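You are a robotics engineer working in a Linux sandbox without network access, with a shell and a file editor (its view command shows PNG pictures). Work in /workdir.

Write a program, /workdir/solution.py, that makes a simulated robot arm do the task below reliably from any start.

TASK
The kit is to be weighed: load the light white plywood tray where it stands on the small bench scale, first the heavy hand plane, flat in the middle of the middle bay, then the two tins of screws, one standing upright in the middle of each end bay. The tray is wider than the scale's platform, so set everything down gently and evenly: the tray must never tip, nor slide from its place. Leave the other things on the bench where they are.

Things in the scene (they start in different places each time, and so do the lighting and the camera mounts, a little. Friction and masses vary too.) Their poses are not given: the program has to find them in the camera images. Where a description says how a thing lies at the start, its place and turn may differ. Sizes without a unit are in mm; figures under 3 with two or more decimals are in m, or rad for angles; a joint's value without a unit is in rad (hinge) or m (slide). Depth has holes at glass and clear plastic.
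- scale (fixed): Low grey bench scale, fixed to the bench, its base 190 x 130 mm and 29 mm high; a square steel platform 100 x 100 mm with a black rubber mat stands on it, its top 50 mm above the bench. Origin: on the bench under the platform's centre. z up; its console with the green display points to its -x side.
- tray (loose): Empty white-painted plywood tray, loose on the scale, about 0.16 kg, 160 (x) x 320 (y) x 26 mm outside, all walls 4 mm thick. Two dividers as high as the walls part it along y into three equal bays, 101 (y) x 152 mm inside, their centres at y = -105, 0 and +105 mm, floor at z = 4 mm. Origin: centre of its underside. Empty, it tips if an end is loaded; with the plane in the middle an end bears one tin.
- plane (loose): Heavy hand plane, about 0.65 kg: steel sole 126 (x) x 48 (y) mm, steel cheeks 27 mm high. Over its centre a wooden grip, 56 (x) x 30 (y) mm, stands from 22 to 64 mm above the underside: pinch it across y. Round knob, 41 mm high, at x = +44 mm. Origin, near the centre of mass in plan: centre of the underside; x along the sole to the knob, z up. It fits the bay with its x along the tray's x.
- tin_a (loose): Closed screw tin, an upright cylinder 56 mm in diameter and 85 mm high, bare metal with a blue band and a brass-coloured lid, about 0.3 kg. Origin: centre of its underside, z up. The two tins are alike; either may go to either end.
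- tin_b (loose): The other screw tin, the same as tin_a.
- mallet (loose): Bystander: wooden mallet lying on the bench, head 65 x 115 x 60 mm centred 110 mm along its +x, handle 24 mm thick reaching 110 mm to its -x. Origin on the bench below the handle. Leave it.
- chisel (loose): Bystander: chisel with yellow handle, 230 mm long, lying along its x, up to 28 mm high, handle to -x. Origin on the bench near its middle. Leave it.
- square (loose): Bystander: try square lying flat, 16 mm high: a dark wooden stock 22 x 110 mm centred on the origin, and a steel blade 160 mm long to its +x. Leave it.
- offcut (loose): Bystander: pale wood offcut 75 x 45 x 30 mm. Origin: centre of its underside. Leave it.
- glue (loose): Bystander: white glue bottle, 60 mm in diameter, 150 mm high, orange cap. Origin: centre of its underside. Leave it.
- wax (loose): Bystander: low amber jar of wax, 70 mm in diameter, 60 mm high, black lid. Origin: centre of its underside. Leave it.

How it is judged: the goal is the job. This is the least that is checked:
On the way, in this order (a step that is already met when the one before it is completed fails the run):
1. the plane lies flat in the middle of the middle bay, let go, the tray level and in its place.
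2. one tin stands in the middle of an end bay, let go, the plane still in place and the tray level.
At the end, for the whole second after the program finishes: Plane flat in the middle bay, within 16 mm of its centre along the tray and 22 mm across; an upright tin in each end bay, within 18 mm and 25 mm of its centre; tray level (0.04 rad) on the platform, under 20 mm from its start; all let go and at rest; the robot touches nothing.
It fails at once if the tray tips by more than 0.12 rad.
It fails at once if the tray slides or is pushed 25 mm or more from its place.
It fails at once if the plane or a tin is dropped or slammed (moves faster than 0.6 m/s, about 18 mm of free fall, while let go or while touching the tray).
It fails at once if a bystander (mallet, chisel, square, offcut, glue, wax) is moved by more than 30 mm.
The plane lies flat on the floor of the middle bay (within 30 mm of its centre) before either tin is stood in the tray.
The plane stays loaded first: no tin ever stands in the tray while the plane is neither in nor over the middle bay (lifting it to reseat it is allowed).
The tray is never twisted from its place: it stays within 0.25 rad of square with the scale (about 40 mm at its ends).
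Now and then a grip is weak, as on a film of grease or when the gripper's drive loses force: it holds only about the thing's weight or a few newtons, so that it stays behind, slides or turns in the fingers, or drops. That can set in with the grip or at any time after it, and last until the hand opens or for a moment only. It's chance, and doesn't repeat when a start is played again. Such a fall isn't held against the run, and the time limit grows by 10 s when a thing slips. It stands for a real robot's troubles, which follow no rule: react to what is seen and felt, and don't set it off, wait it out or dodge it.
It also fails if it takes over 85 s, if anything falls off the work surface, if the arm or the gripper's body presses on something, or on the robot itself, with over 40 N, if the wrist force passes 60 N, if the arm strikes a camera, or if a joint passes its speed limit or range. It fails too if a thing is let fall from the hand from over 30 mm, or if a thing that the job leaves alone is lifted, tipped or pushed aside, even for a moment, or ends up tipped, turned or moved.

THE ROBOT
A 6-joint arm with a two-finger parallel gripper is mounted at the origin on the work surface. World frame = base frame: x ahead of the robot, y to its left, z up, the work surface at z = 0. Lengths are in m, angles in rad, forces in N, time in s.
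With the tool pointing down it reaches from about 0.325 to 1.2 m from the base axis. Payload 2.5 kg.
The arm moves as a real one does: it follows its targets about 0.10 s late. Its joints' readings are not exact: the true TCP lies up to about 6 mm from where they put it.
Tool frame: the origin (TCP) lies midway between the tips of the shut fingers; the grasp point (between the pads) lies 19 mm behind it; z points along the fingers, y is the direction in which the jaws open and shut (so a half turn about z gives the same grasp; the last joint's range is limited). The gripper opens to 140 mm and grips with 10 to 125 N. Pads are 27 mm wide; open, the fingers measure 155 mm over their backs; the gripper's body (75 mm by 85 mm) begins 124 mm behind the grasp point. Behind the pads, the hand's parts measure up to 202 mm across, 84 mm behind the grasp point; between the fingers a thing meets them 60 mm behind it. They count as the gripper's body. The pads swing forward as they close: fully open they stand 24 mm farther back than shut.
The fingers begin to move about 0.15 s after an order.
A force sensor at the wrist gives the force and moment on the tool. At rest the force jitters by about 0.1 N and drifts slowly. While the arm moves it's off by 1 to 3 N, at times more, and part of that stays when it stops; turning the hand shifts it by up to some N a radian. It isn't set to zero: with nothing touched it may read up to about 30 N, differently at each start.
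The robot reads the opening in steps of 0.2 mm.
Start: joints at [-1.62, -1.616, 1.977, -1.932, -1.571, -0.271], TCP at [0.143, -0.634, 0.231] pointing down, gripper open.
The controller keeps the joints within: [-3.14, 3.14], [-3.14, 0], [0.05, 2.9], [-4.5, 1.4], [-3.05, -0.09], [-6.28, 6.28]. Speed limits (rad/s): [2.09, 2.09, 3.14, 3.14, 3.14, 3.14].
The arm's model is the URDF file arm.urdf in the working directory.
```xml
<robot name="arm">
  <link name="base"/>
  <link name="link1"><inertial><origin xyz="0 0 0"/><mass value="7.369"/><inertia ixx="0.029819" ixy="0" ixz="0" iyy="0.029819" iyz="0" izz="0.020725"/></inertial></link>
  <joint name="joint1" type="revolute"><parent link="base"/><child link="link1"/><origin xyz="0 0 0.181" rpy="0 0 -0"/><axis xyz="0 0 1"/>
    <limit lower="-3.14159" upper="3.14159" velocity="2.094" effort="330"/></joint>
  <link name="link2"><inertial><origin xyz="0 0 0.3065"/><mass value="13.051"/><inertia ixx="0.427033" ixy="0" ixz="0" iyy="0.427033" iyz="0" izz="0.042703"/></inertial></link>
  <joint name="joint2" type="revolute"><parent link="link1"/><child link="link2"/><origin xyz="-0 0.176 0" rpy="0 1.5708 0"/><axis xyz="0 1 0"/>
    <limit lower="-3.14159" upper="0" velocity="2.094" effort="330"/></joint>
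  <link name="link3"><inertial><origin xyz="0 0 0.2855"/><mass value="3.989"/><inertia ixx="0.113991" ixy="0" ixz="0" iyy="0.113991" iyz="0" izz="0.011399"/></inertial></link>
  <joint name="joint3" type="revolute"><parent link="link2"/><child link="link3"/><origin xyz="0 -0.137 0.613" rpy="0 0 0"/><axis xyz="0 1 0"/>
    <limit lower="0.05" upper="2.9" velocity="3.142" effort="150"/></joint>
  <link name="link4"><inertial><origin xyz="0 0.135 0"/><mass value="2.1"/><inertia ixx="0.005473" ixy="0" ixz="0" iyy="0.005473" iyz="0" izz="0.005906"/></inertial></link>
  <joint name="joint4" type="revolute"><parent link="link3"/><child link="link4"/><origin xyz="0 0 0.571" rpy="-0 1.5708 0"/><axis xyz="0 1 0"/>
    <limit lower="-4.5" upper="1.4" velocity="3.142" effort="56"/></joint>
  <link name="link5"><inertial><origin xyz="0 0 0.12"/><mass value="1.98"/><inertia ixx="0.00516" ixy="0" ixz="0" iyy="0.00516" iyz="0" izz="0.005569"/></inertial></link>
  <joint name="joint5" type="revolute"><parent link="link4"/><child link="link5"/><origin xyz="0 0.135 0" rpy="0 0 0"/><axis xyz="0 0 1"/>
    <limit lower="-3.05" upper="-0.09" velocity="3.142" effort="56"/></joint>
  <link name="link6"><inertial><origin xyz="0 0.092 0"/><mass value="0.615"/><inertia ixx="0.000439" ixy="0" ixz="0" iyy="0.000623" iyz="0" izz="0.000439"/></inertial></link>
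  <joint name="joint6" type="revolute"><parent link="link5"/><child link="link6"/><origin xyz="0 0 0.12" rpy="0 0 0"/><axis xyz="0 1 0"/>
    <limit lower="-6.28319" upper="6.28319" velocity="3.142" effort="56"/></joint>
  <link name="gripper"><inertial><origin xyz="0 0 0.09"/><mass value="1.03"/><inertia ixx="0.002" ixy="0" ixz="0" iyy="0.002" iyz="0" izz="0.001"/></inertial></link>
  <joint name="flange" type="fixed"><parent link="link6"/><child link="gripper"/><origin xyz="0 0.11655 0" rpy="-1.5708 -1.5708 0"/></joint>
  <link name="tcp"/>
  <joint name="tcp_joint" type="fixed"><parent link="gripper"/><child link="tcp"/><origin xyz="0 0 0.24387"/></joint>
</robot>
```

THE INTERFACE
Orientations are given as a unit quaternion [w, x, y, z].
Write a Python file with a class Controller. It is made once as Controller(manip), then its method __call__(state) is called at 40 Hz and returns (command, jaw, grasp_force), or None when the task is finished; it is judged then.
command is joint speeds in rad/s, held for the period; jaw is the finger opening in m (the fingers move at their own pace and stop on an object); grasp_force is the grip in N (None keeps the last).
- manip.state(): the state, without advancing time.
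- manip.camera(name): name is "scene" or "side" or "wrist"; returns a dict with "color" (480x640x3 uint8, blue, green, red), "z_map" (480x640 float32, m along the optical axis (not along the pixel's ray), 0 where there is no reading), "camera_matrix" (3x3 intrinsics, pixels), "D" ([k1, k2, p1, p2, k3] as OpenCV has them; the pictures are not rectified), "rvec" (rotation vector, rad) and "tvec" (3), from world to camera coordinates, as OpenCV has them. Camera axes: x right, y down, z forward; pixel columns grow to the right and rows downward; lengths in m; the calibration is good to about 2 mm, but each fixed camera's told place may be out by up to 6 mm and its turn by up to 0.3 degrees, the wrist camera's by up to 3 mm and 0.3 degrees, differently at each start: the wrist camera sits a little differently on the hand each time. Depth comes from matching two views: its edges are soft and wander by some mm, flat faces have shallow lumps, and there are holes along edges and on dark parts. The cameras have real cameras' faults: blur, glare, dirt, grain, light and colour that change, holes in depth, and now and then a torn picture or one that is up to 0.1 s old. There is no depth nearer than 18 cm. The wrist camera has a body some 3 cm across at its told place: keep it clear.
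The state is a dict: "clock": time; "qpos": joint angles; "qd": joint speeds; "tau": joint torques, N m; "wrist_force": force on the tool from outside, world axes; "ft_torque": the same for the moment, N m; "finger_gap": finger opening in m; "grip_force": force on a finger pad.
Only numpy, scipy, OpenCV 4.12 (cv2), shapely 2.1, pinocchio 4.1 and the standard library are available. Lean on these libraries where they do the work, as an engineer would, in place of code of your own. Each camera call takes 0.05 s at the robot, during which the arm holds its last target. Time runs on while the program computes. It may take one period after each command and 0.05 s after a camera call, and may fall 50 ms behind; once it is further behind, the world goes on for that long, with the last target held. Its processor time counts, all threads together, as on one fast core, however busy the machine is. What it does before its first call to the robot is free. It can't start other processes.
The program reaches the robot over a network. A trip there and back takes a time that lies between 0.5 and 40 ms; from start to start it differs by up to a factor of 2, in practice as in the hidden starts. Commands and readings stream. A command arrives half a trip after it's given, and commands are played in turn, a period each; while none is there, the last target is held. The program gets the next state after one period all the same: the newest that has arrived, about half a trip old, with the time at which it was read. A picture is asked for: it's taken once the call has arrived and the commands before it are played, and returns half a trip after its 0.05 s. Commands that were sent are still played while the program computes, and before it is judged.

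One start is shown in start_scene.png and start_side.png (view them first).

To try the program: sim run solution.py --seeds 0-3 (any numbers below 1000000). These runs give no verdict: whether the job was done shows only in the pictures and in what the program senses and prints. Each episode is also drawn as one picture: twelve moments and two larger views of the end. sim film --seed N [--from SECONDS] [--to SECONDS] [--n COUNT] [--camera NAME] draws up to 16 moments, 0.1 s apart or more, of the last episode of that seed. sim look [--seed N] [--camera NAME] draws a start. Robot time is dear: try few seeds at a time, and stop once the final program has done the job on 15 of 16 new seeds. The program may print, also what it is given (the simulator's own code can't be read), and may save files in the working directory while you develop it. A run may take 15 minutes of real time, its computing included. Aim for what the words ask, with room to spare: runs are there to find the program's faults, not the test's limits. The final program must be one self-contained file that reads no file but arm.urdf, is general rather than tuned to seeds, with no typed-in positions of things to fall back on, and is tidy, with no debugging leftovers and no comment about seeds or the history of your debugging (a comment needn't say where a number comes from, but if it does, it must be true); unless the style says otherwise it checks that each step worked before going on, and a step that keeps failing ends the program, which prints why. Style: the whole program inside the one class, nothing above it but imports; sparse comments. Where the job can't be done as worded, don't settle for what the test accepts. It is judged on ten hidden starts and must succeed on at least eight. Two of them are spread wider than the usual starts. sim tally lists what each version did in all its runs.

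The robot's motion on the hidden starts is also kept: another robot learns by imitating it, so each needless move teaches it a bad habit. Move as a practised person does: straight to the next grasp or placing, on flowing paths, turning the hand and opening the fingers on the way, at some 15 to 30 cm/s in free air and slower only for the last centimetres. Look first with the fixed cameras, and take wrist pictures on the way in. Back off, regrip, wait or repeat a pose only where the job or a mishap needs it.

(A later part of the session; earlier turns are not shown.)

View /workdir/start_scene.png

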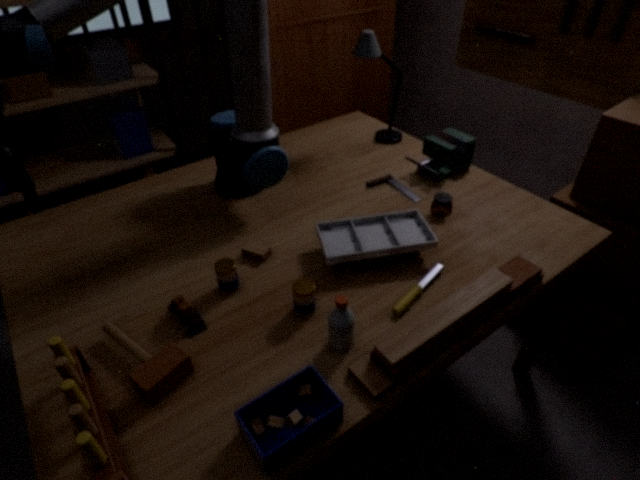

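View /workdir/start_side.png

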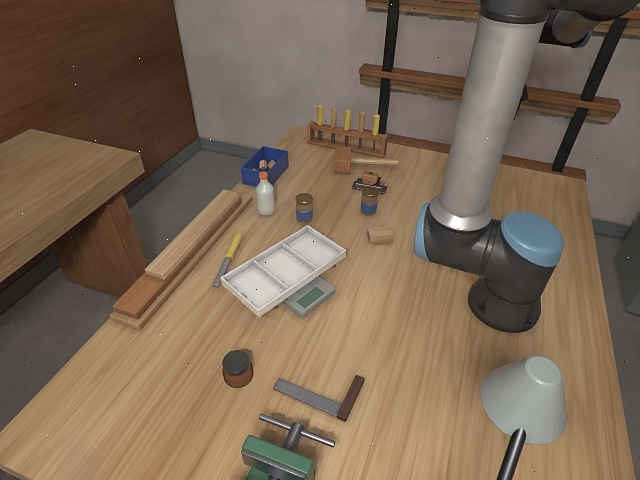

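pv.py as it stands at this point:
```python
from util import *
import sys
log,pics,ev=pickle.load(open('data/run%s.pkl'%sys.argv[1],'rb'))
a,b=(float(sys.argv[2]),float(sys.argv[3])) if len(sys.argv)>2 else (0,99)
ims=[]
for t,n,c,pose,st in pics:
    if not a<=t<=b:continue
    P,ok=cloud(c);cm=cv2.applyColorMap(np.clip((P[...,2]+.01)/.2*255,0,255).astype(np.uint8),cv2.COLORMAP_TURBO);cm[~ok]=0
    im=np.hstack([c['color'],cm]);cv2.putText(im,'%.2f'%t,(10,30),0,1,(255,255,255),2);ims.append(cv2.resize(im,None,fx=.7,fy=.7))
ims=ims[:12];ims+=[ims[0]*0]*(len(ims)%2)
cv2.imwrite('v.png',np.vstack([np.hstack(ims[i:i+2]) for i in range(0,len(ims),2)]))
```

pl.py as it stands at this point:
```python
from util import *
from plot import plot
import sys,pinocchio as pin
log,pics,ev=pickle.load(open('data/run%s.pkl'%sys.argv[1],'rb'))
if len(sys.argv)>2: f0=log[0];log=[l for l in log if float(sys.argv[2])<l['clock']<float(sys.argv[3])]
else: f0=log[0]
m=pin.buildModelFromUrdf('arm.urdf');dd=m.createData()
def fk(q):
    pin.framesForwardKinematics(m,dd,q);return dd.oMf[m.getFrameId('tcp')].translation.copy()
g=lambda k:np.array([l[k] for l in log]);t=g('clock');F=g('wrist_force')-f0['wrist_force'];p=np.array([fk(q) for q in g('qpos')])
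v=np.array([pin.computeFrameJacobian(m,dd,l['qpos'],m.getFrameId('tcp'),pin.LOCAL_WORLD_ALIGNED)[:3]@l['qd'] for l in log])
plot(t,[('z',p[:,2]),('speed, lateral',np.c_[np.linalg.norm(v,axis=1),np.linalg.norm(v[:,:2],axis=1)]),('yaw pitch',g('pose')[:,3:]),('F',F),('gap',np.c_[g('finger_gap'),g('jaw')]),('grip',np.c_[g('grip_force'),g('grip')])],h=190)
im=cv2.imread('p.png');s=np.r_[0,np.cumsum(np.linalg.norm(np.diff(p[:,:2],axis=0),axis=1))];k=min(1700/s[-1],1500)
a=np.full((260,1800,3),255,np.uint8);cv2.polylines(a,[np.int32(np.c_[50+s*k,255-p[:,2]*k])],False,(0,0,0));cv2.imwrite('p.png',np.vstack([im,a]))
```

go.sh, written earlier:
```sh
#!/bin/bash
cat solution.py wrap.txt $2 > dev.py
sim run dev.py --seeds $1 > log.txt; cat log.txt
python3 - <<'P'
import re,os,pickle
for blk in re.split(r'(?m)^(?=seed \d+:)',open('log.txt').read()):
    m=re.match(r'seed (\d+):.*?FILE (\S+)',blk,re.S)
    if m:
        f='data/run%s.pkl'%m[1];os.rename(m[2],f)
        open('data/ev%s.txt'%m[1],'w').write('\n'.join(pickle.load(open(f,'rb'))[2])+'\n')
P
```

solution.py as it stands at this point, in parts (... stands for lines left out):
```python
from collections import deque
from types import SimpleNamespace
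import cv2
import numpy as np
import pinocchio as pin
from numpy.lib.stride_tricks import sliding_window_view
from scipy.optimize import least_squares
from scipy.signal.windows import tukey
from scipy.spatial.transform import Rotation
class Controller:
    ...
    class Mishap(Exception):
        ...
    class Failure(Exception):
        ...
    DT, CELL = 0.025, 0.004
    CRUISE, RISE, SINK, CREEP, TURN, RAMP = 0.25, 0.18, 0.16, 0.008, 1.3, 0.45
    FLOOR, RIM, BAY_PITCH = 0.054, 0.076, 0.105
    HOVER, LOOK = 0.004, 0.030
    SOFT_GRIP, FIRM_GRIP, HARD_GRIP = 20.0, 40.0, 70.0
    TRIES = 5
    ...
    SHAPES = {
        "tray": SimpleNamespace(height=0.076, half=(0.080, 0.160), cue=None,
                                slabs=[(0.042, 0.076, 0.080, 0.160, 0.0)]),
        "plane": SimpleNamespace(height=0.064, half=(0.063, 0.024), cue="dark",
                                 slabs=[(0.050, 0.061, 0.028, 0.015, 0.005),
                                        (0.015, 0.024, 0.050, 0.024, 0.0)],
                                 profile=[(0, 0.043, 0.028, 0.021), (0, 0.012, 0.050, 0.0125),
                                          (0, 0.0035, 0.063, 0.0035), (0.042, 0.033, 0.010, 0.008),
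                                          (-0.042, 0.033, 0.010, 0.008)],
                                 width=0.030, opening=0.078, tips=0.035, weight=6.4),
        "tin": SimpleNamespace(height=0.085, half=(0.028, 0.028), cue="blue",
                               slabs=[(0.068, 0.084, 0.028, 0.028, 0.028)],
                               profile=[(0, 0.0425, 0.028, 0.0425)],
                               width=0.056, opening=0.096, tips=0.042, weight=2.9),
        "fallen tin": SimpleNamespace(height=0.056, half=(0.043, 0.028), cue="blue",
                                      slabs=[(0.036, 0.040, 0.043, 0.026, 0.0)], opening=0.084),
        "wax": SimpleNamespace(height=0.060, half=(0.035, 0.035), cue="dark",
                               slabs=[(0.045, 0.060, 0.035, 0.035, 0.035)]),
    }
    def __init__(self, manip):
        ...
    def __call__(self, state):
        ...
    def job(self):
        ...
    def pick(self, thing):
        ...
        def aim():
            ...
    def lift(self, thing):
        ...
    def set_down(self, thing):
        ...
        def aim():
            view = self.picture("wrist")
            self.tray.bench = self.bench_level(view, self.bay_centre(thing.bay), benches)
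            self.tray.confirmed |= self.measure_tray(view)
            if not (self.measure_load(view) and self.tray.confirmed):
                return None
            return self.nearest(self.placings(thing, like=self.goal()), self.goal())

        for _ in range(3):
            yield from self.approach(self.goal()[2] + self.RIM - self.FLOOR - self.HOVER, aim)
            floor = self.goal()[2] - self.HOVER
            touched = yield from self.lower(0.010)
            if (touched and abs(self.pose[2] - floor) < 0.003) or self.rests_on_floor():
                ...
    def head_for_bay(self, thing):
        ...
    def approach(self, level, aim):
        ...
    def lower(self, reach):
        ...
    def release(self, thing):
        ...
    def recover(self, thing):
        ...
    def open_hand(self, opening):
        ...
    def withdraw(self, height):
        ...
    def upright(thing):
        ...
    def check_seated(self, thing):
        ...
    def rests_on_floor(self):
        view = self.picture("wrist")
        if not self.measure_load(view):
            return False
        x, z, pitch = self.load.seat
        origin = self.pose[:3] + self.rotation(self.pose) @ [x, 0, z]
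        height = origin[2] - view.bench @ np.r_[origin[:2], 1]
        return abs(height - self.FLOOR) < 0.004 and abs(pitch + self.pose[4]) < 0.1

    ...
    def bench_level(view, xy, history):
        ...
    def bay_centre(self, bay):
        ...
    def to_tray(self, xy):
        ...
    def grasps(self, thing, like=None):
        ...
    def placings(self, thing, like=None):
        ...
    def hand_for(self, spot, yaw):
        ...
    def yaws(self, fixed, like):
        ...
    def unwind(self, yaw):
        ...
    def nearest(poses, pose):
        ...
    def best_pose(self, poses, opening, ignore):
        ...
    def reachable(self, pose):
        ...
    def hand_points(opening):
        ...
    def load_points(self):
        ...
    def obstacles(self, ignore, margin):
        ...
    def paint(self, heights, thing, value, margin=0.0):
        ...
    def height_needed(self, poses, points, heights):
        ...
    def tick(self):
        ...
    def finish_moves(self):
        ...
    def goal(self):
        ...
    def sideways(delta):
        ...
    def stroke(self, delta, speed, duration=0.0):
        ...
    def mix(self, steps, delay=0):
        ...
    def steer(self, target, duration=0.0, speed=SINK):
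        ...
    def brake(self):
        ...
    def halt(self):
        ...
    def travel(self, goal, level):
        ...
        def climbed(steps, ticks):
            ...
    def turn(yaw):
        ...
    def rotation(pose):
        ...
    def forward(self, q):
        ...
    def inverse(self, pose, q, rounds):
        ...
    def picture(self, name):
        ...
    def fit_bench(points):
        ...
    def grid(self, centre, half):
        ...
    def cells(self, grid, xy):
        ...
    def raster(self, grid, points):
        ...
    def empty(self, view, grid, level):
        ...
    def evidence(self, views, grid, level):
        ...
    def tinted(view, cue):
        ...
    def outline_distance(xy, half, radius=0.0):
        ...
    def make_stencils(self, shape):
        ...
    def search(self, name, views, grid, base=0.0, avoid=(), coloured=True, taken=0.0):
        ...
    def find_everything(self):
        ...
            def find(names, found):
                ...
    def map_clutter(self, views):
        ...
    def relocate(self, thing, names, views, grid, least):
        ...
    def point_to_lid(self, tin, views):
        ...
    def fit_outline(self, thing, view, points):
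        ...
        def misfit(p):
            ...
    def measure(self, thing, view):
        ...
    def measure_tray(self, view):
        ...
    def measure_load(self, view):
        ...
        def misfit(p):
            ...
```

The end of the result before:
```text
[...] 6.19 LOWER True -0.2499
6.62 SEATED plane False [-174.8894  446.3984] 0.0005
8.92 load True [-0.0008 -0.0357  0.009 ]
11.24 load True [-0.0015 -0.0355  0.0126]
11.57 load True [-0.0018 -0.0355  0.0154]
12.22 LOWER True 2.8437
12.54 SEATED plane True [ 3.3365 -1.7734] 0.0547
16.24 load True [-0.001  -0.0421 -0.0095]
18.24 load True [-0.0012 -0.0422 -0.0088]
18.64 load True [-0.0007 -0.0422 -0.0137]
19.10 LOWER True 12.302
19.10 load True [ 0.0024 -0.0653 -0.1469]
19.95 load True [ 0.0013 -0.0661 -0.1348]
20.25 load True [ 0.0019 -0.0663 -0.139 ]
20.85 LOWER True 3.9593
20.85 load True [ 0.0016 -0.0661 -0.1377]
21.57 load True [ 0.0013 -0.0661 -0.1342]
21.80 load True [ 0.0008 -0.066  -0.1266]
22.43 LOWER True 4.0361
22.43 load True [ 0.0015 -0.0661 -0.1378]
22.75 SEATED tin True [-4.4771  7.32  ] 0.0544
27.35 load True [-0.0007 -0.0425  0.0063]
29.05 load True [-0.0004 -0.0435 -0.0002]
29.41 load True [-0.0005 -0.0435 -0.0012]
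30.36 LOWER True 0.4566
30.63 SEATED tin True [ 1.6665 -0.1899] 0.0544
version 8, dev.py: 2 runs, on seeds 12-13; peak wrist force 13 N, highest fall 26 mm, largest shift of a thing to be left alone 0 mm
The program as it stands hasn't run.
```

```bash
cd /workdir; python3 pv.py 13 18.5 23; python3 pl.py 13 18 23.5; sed -n '/^18.64/,/^22.8/p' data/ev13.txt; sim film --seed 13 --from 18.7 --to 23 --n 12 --camera wrist
```

View /workdir/v.png

View /workdir/p.png

```text
18.64 tray True [0.5044 0.278 ] moved [ 0.1607 -0.2053] yaw 2.8489 bench -0.0015
18.64 load True [-0.0007 -0.0422 -0.0137]
19.10 LOWER True 12.302
19.10 load True [ 0.0024 -0.0653 -0.1469]
19.95 tray True [0.5046 0.2794] moved [0.1815 1.3732] yaw 2.8488 bench -0.0019
19.95 load True [ 0.0013 -0.0661 -0.1348]
20.25 tray True [0.5045 0.278 ] moved [-0.0963 -1.3462] yaw 2.8503 bench -0.002
20.25 load True [ 0.0019 -0.0663 -0.139 ]
20.85 LOWER True 3.9593
20.85 load True [ 0.0016 -0.0661 -0.1377]
21.57 tray True [0.5048 0.2792] moved [0.3006 1.1716] yaw 2.8503 bench -0.0019
21.57 load True [ 0.0013 -0.0661 -0.1342]
21.80 tray True [0.5046 0.2794] moved [-0.1607  0.1663] yaw 2.8473 bench -0.002
21.80 load True [ 0.0008 -0.066  -0.1266]
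22.43 LOWER True 4.0361
22.43 load True [ 0.0015 -0.0661 -0.1378]
22.75   search tin [0.5411 0.3739] base 0.054 score 0.7278
22.75 measure tin True [0.5372 0.3716] moved [ 2.1618 -8.3038] yaw -3.1416 z 0.0544 bench -0.0019
22.75 SEATED tin True [-4.4771  7.32  ] 0.0544
25.62   search tin [ 0.438 -0.21 ] base 0.0 score 0.9741
25.62 measure tin True [ 0.4337 -0.2065] moved [ 1.6868 13.4804] yaw 0.0 z 0.0004 bench -0.0016
25.98   search tin [ 0.4357 -0.2085] base 0.0004 score 0.9019
25.98 measure tin True [ 0.4343 -0.2067] moved [ 0.6351 -0.1467] yaw 0.0 z 0.0005 bench -0.0014
27.35 load True [-0.0007 -0.0425  0.0063]
29.05 tray True [0.5064 0.2786] moved [ 1.8215 -0.7272] yaw 2.8476 bench -0.0007
29.05 load True [-0.0004 -0.0435 -0.0002]
29.41 tray True [0.5066 0.278 ] moved [ 0.1498 -0.6207] yaw 2.8451 bench -0.0011
29.41 load True [-0.0005 -0.0435 -0.0012]
30.36 LOWER True 0.4566
30.63   search tin [0.4739 0.1756] base 0.054 score 0.8028
30.63 measure tin True [0.4744 0.1783] moved [-1.5383  0.6685] yaw -3.1416 z 0.0544 bench -0.0012
30.63 SEATED tin True [ 1.6665 -0.1899] 0.0544
picture: /workdir/pics/part_3_13.png
```

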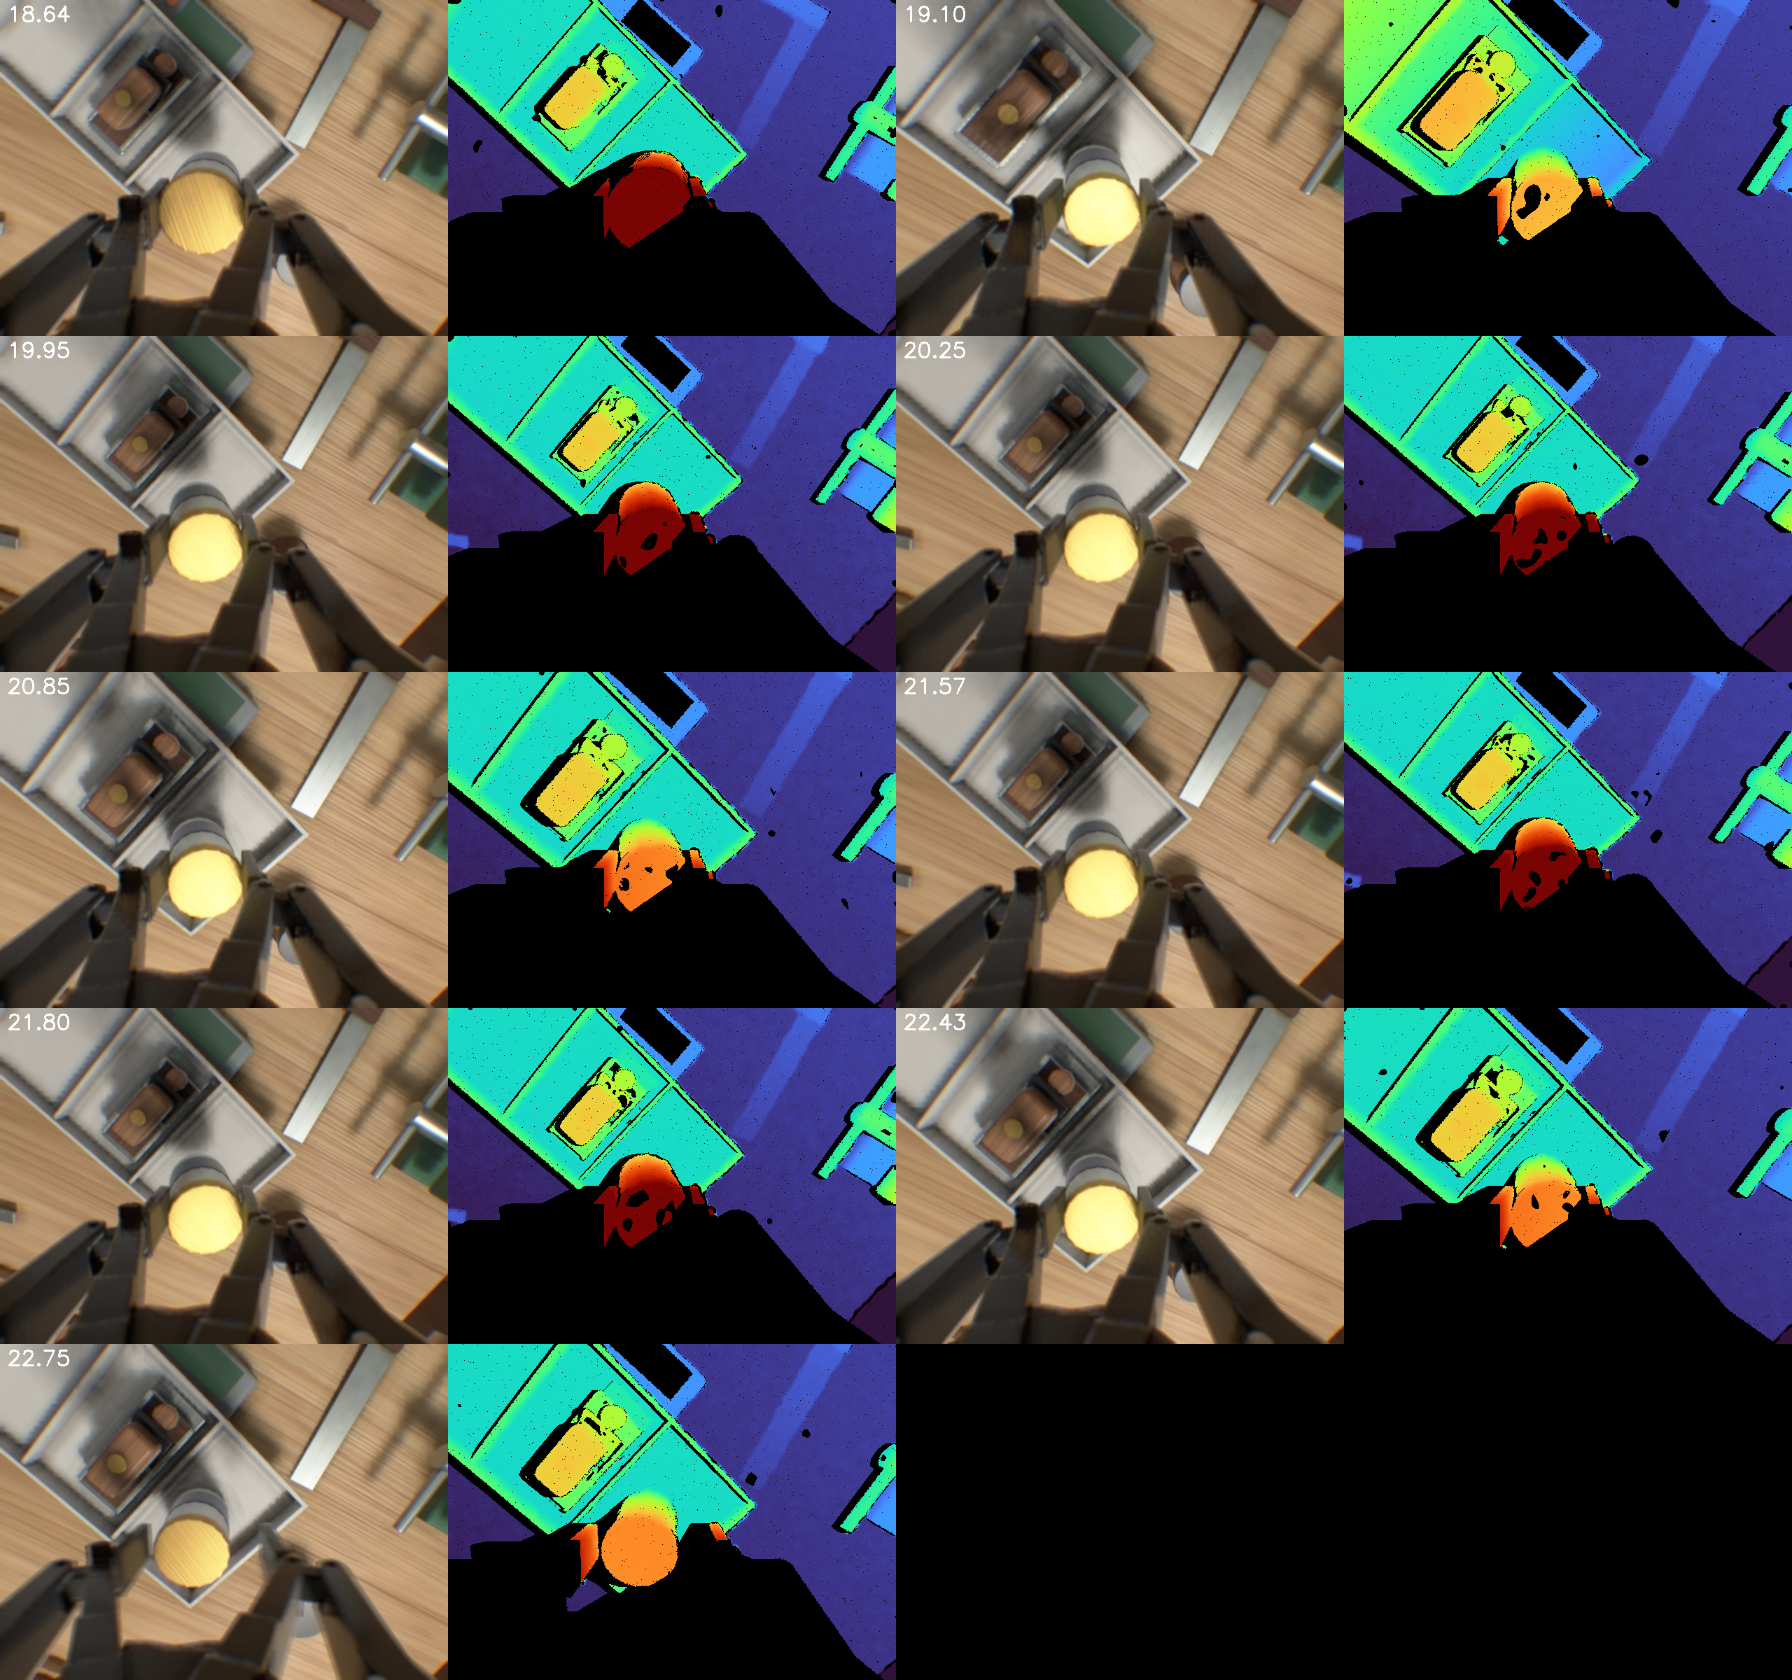

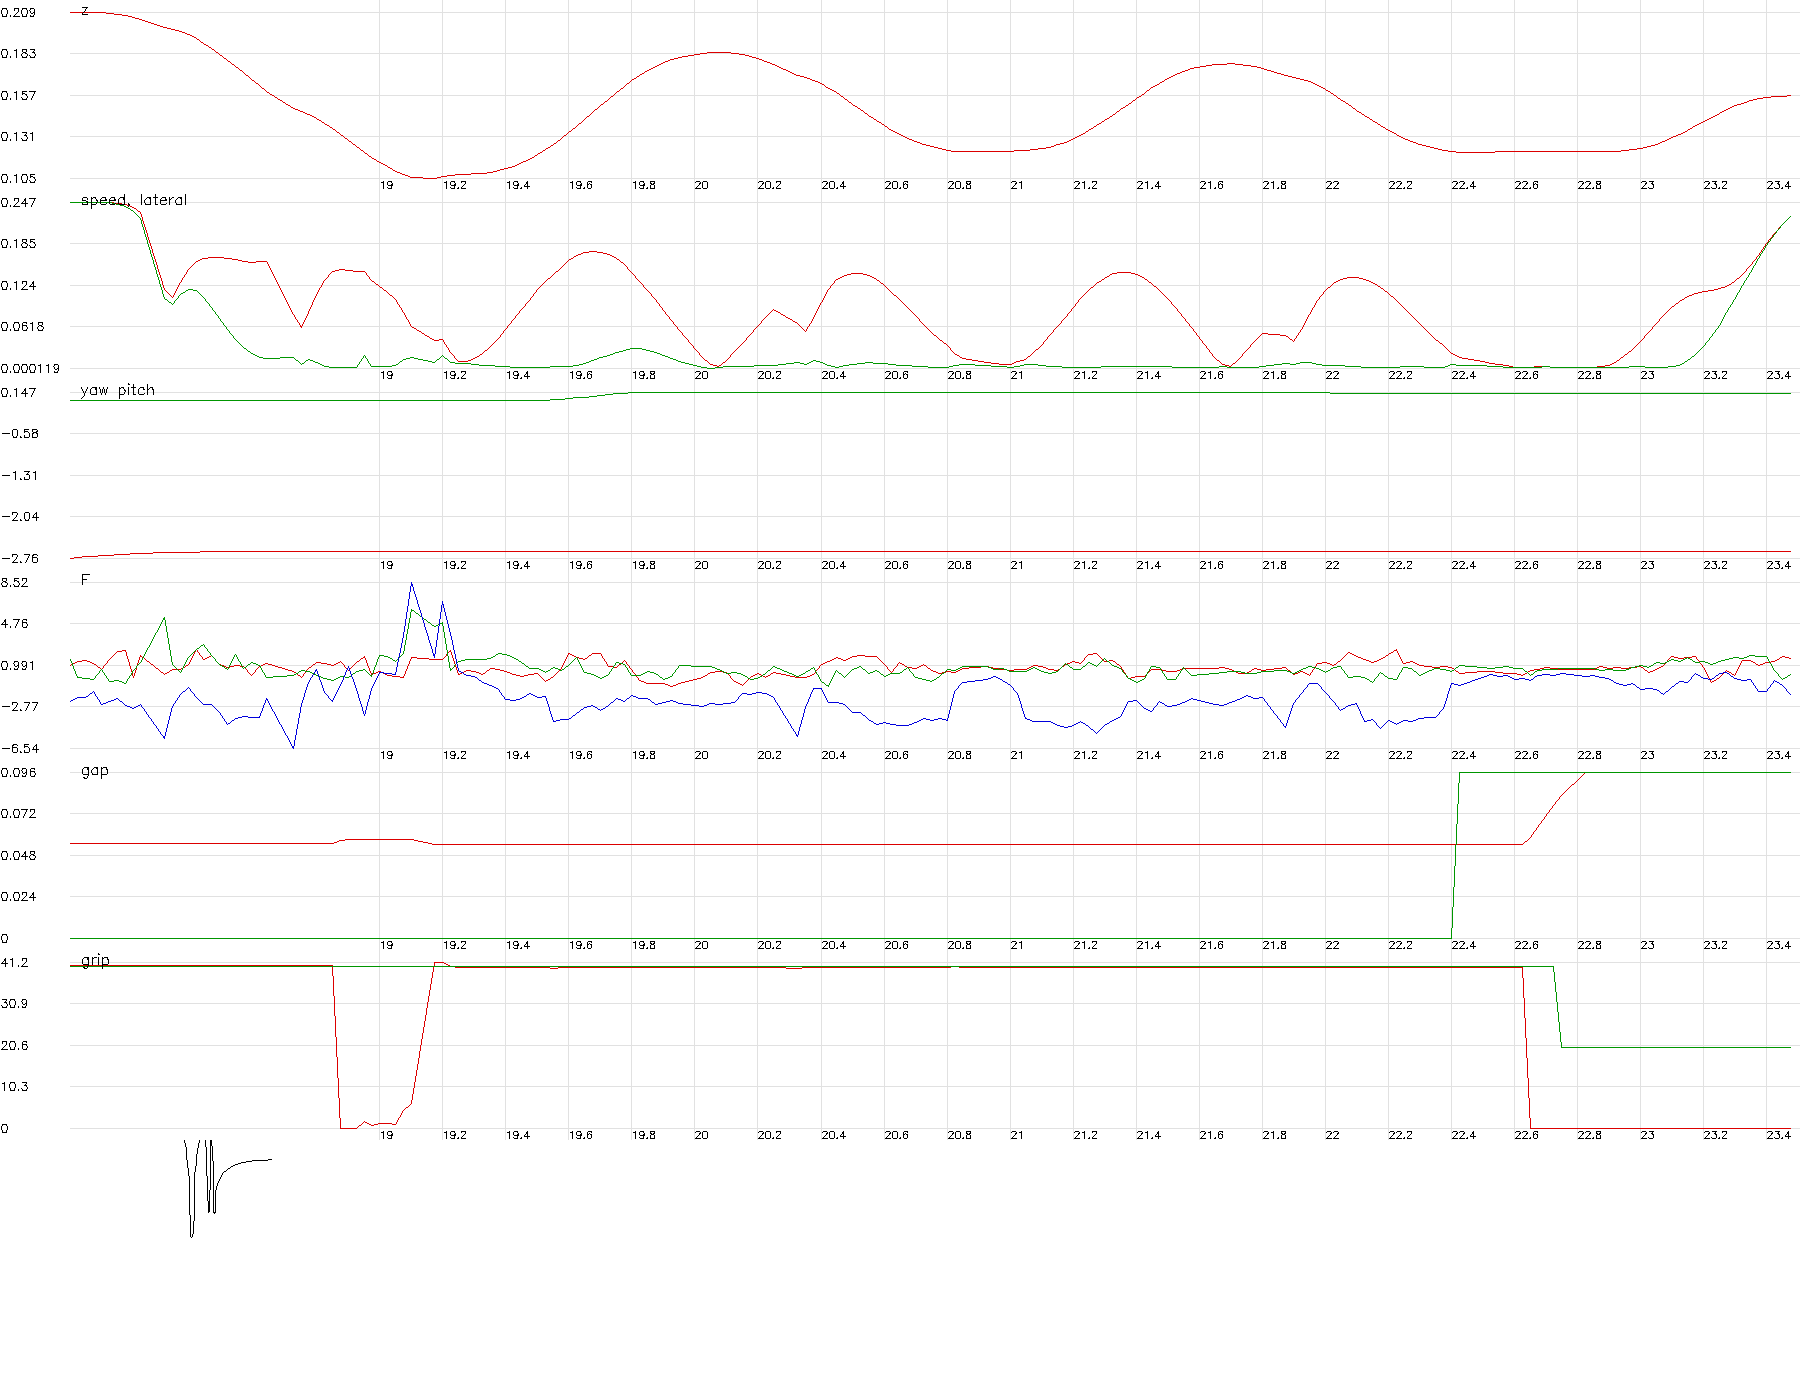

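```bash
cd /workdir; cat ed2.py - > e.py <<'E'
rep("abs(self.pose[2] - floor) < 0.003)","-0.004 < self.pose[2] - floor < 0.006)")
rep("return abs(height - self.FLOOR) < 0.004 and","return -0.004 < height - self.FLOOR < 0.006 and")
open('solution.py','w').write(s)
E
python3 e.py
cat > injC.txt <<'E'
    # plane: dropped over the tray; first tin: dropped in mid-carry
    def inject(s,st,r):
        L=s.load
        if not L: return r
        if not hasattr(L,'n'): L.n=0;L.k=0
        L.n+=1;t=L.thing;loose=(r[0],L.shape.width+.004,r[2])
        if np.linalg.norm(s.pose[:2]-s.bay_centre(t.bay))<.075: L.k+=1
        if t.bay==0 and t.tries==1 and 0<L.k<8: return loose
        if t.bay!=0 and t.tries==1 and not any(x.done for x in s.things[1:]) and 26<L.n<34: return loose
        return r
E
./go.sh 14-15 injC.txt; for i in 14 15; do echo == $i; cut -c1-110 data/ev$i.txt | awk 'NR>12' | head -70; done; sim tally | tail -2
```

```text
seed 14: ran (29.25 s, 0.52 s of it while the program computed)
  peaks (forces smoothed over 0.04 s; joint_speed as a share of its limit): {'wrist_N': 7.86, 'joint_speed': 0.24}
  printed:
    6.2 s, plane: it slipped out of the fingers
    11.6 s, plane: it is not where it was seen
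    16.4 s, plane: it is not where it was seen
    21.9 s, plane: it is not where it was seen
    26.6 s, plane: it is not where it was seen
    Stopped: the plane is not in its bay after 5 tries
    FILE /workdir/data/tmp5121.pkl
seed 15: ran (34.58 s, 0.38 s of it while the program computed)
  peaks (forces smoothed over 0.04 s; joint_speed as a share of its limit): {'wrist_N': 11.31, 'joint_speed': 0.42}
  printed:
    6.6 s, plane: it slipped out of the fingers
    15.3 s, tin: it slipped out of the fingers
    The tray is loaded.
    FILE /workdir/data/tmp5124.pkl
seed 14 drawn, picture: /workdir/pics/film_34_14.png
seed 15 drawn, picture: /workdir/pics/film_34_15.png
2 run
== 14
6.05 load False [-0.0009 -0.0359  0.0184]
6.72   search plane [0.4076 0.1552] base 0.0 score 0.2113
6.72   search plane [0.5156 0.0992] base 0.054 score 0.5217
7.80   search plane [0.052 0.696] base 0.0 score 0.4059
7.80   search plane [0.484 0.1  ] base 0.054 score 0.5593
7.80   search plane [0.478 0.122] base 0.054 score 0.3038
7.80 measure plane False [0.484 0.1  ] moved [0. 0.] yaw 0.0 z 0.054 bench -0.0031
7.80   search plane [0.478 0.122] base 0.054 score 0.3038
7.80 measure plane False [0.484 0.1  ] moved [0. 0.] yaw 0.0 z 0.054 bench -0.0031
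7.80   search plane [0.478 0.118] base 0.054 score 0.3132
7.80 measure plane False [0.484 0.1  ] moved [0. 0.] yaw 0.0 z 0.054 bench -0.0031
9.12   search plane [0.486 0.102] base 0.054 score 0.2593
9.12 measure plane False [0.484 0.1  ] moved [0. 0.] yaw 0.0 z 0.054 bench -0.0031
10.18   search plane [0.478 0.122] base 0.054 score 0.2822
10.18 measure plane False [0.484 0.1  ] moved [0. 0.] yaw 0.0 z 0.054 bench -0.0031
10.53   search plane [0.478 0.122] base 0.054 score 0.2934
10.53 measure plane False [0.484 0.1  ] moved [0. 0.] yaw 0.0 z 0.054 bench -0.0031
10.88   search plane [0.478 0.122] base 0.054 score 0.3091
10.88 measure plane False [0.484 0.1  ] moved [0. 0.] yaw 0.0 z 0.054 bench -0.0031
11.23   search plane [0.474 0.118] base 0.054 score 0.2968
11.23 measure plane False [0.484 0.1  ] moved [0. 0.] yaw 0.0 z 0.054 bench -0.0031
11.58   search plane [0.478 0.122] base 0.054 score 0.2803
11.58 measure plane False [0.484 0.1  ] moved [0. 0.] yaw 0.0 z 0.054 bench -0.0031
11.91   search plane [ 0.418 -0.026] base 0.0 score 0.0588
11.91   search plane [0.478 0.098] base 0.054 score 0.5252
12.63   search plane [ 0.376 -0.132] base 0.0 score 0.3241
12.63   search plane [0.496 0.1  ] base 0.054 score 0.5346
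12.63   search plane [0.474 0.118] base 0.054 score 0.3082
12.63 measure plane False [0.496 0.1  ] moved [0. 0.] yaw 0.0 z 0.054 bench -0.0033
12.63   search plane [0.474 0.118] base 0.054 score 0.3082
12.63 measure plane False [0.496 0.1  ] moved [0. 0.] yaw 0.0 z 0.054 bench -0.0033
12.63   search plane [0.478 0.122] base 0.054 score 0.3042
12.63 measure plane False [0.496 0.1  ] moved [0. 0.] yaw 0.0 z 0.054 bench -0.0033
13.93   search plane [0.486 0.102] base 0.054 score 0.2198
13.93 measure plane False [0.496 0.1  ] moved [0. 0.] yaw 0.0 z 0.054 bench -0.0031
14.97   search plane [0.478 0.122] base 0.054 score 0.2838
14.97 measure plane False [0.496 0.1  ] moved [0. 0.] yaw 0.0 z 0.054 bench -0.0031
15.32   search plane [0.482 0.122] base 0.054 score 0.2691
15.32 measure plane False [0.496 0.1  ] moved [0. 0.] yaw 0.0 z 0.054 bench -0.0031
15.68   search plane [0.478 0.122] base 0.054 score 0.2805
15.68 measure plane False [0.496 0.1  ] moved [0. 0.] yaw 0.0 z 0.054 bench -0.0032
16.02   search plane [0.474 0.118] base 0.054 score 0.2787
16.02 measure plane False [0.496 0.1  ] moved [0. 0.] yaw 0.0 z 0.054 bench -0.0031
16.38   search plane [0.474 0.118] base 0.054 score 0.279
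16.38 measure plane False [0.496 0.1  ] moved [0. 0.] yaw 0.0 z 0.054 bench -0.0031
16.70   search plane [0.406 0.166] base 0.0 score 0.0647
16.70   search plane [0.482 0.098] base 0.054 score 0.5163
17.43   search plane [ 0.376 -0.132] base 0.0 score 0.3565
17.43   search plane [0.52  0.096] base 0.054 score 0.375
18.08   search plane [ 0.376 -0.136] base 0.0 score 0.3351
18.08   search plane [0.484 0.096] base 0.054 score 0.5985
18.08   search plane [0.478 0.118] base 0.054 score 0.2828
18.08 measure plane False [0.484 0.096] moved [0. 0.] yaw 0.0 z 0.054 bench -0.0031
18.08   search plane [0.478 0.118] base 0.054 score 0.2828
18.08 measure plane False [0.484 0.096] moved [0. 0.] yaw 0.0 z 0.054 bench -0.0031
18.08   search plane [0.478 0.122] base 0.054 score 0.2806
18.08 measure plane False [0.484 0.096] moved [0. 0.] yaw 0.0 z 0.054 bench -0.0032
19.42   search plane [0.482 0.102] base 0.054 score 0.2583
19.42 measure plane False [0.484 0.096] moved [0. 0.] yaw 0.0 z 0.054 bench -0.0031
20.48   search plane [0.474 0.118] base 0.054 score 0.2984
20.48 measure plane False [0.484 0.096] moved [0. 0.] yaw 0.0 z 0.054 bench -0.0031
20.82   search plane [0.478 0.118] base 0.054 score 0.2948
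20.82 measure plane False [0.484 0.096] moved [0. 0.] yaw 0.0 z 0.054 bench -0.0031
21.18   search plane [0.474 0.114] base 0.054 score 0.3022
21.18 measure plane False [0.484 0.096] moved [0. 0.] yaw 0.0 z 0.054 bench -0.0031
21.52   search plane [0.474 0.118] base 0.054 score 0.2987
21.52 measure plane False [0.484 0.096] moved [0. 0.] yaw 0.0 z 0.054 bench -0.0031
21.88   search plane [0.486 0.102] base 0.054 score 0.2791
21.88 measure plane False [0.484 0.096] moved [0. 0.] yaw 0.0 z 0.054 bench -0.0031
22.20   search plane [ 0.418 -0.03 ] base 0.0 score 0.0629
== 15
6.42 load False [-0.0009 -0.0359  0.019 ]
7.09   search plane [0.518  0.3418] base 0.0 score 0.1098
7.09   search plane [0.586  0.2738] base 0.054 score 0.8064
7.09   search plane [0.584  0.2718] base 0.054 score 0.8395
7.09 measure plane True [0.5844 0.2682] moved [-1.5164 -5.5908] yaw 3.1628 z 0.0545 bench -0.0006
7.09   search plane [0.5864 0.2742] base 0.0545 score 0.8354
7.09 measure plane True [0.5846 0.2682] moved [ 0.1603 -0.0136] yaw 3.1604 z 0.0543 bench -0.0006
7.09 SEATED plane False [ -9.1348 -11.4937] 0.0543
7.39   search plane [0.5826 0.2702] base 0.0543 score 0.8816
7.39 measure plane True [0.5841 0.2681] moved [-0.5196 -0.099 ] yaw 3.1663 z 0.0546 bench -0.0006
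7.67   search plane [0.5821 0.2701] base 0.0546 score 0.8775
7.67 measure plane True [0.5841 0.268 ] moved [ 0.0245 -0.0557] yaw 3.1693 z 0.0545 bench -0.0008
9.02 load True [-0.0008 -0.0355  0.0194]
9.39 tray True [0.5928 0.2786] moved [-0.9779 -1.0511] yaw -0.0068 bench -0.0007
9.39 load True [-0.0012 -0.0353  0.0266]
9.69 tray True [0.593  0.2781] moved [ 0.2087 -0.452 ] yaw -0.012 bench -0.0006
9.69 load True [-0.0008 -0.0355  0.023 ]
10.64 LOWER True 0.3608
10.97   search plane [0.595  0.2801] base 0.054 score 0.7958
10.97 measure plane True [0.595  0.2808] moved [1.9723 2.6525] yaw -0.0021 z 0.0545 bench -0.0007
10.97 SEATED plane True [1.9404 2.6759] 0.0545
12.92   search tin [ 0.67 -0.07] base 0.0 score 0.9194
12.92 measure tin True [ 0.6729 -0.0731] moved [0.8536 6.9068] yaw 0.0 z 0.0005 bench -0.0011
13.24   search tin [ 0.6709 -0.0711] base 0.0005 score 0.8787
13.24 measure tin True [ 0.6736 -0.0735] moved [ 0.706  -0.4502] yaw 0.0 z 0.0006 bench -0.0008
14.62 load True [-0.0017 -0.0423  0.0187]
15.88   search tin [ 0.671  -0.1051] base 0.0 score 0.1301
15.88   search tin [ 0.623  -0.0131] base 0.054 score 0.1921
16.65   search tin [0.524 0.428] base 0.0 score 0.3706
16.65   search tin [ 0.008 -0.048] base 0.054 score 0.3066
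16.65   search fallen tin [ 0.664 -0.072] base 0.0 score 0.8567
16.65   search fallen tin [0.044 0.036] base 0.054 score 0.4709
16.65   search plane [0.597  0.2788] base 0.0545 score 0.5296
16.65 measure plane False [0.595  0.2808] moved [0. 0.] yaw -0.0021 z 0.0545 bench 0.0019
16.65   search fallen tin [ 0.662 -0.07 ] base 0.0 score 0.9952
16.65 measure fallen tin True [ 0.6602 -0.0676] moved [-3.753   4.3569] yaw 4.7781 z -0.0012 bench -0.0021
16.65 SEATED fallen tin False [  71.3333 -449.9388] -0.0012
18.23   search fallen tin [ 0.6662 -0.0656] base -0.0012 score 0.897
18.23 measure fallen tin True [ 0.667  -0.0723] moved [ 6.7171 -4.6171] yaw 4.7569 z -1e-04 bench 0.001
18.60   search fallen tin [ 0.669  -0.0703] base -1e-04 score 0.8329
18.60 measure fallen tin True [ 0.667  -0.0736] moved [ 0.0016 -1.3599] yaw 4.7434 z -0.0002 bench 0.0015
19.85 load True [-0.035  -0.0239  0.8357]
21.82 tray True [0.5945 0.2733] moved [ 1.4395 -4.8054] yaw -0.0025 bench -0.0017
21.82 load True [-0.0356 -0.0235  0.8465]
22.18 tray True [0.5947 0.2725] moved [ 0.2207 -0.7965] yaw -0.0061 bench -0.0015
22.18 load True [-0.0356 -0.0235  0.8447]
23.10 LOWER True 0.6966
24.38   search tin [0.6013 0.3715] base 0.054 score 0.7593
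24.38 measure tin True [0.5991 0.3783] moved [3.7204 0.7771] yaw -0.0 z 0.0549 bench -0.0011
24.38 SEATED tin True [3.7156 0.7998] 0.0549
27.07   search tin [ 0.574 -0.238] base 0.0 score 0.9852
27.07 measure tin True [ 0.5717 -0.2372] moved [7.6639 6.837 ] yaw 0.0 z 0.0005 bench -0.0014
27.41   search tin [ 0.5777 -0.2352] base 0.0005 score 0.8843
27.41 measure tin True [ 0.5716 -0.2385] moved [-0.0278 -1.3132] yaw -0.0 z 0.0005 bench -0.0008
28.78 load True [-0.001  -0.0422  0.0187]
30.56 tray True [0.5961 0.2757] moved [1.4081 3.1935] yaw 0.005 bench 0.001
30.56 load True [-0.0011 -0.0422  0.0163]
30.91 tray True [0.5959 0.2777] moved [-0.1631  1.9403] yaw 0.0014 bench 0.0005
30.91 load True [-0.001  -0.0424  0.0191]
31.91 LOWER True 0.0614
32.18   search tin [0.6021 0.1707] base 0.054 score 0.8167
32.18 measure tin True [0.5991 0.17  ] moved [ 3.0602 -2.653 ] yaw 0.0 z 0.0545 bench -0.0007
32.18 SEATED tin True [ 3.0565 -2.6571] 0.0545
version 9, dev.py: 2 runs, on seeds 14-15; peak wrist force 11 N, highest fall 52 mm, largest shift of a thing to be left alone 1 mm
The program as it stands hasn't run.
```

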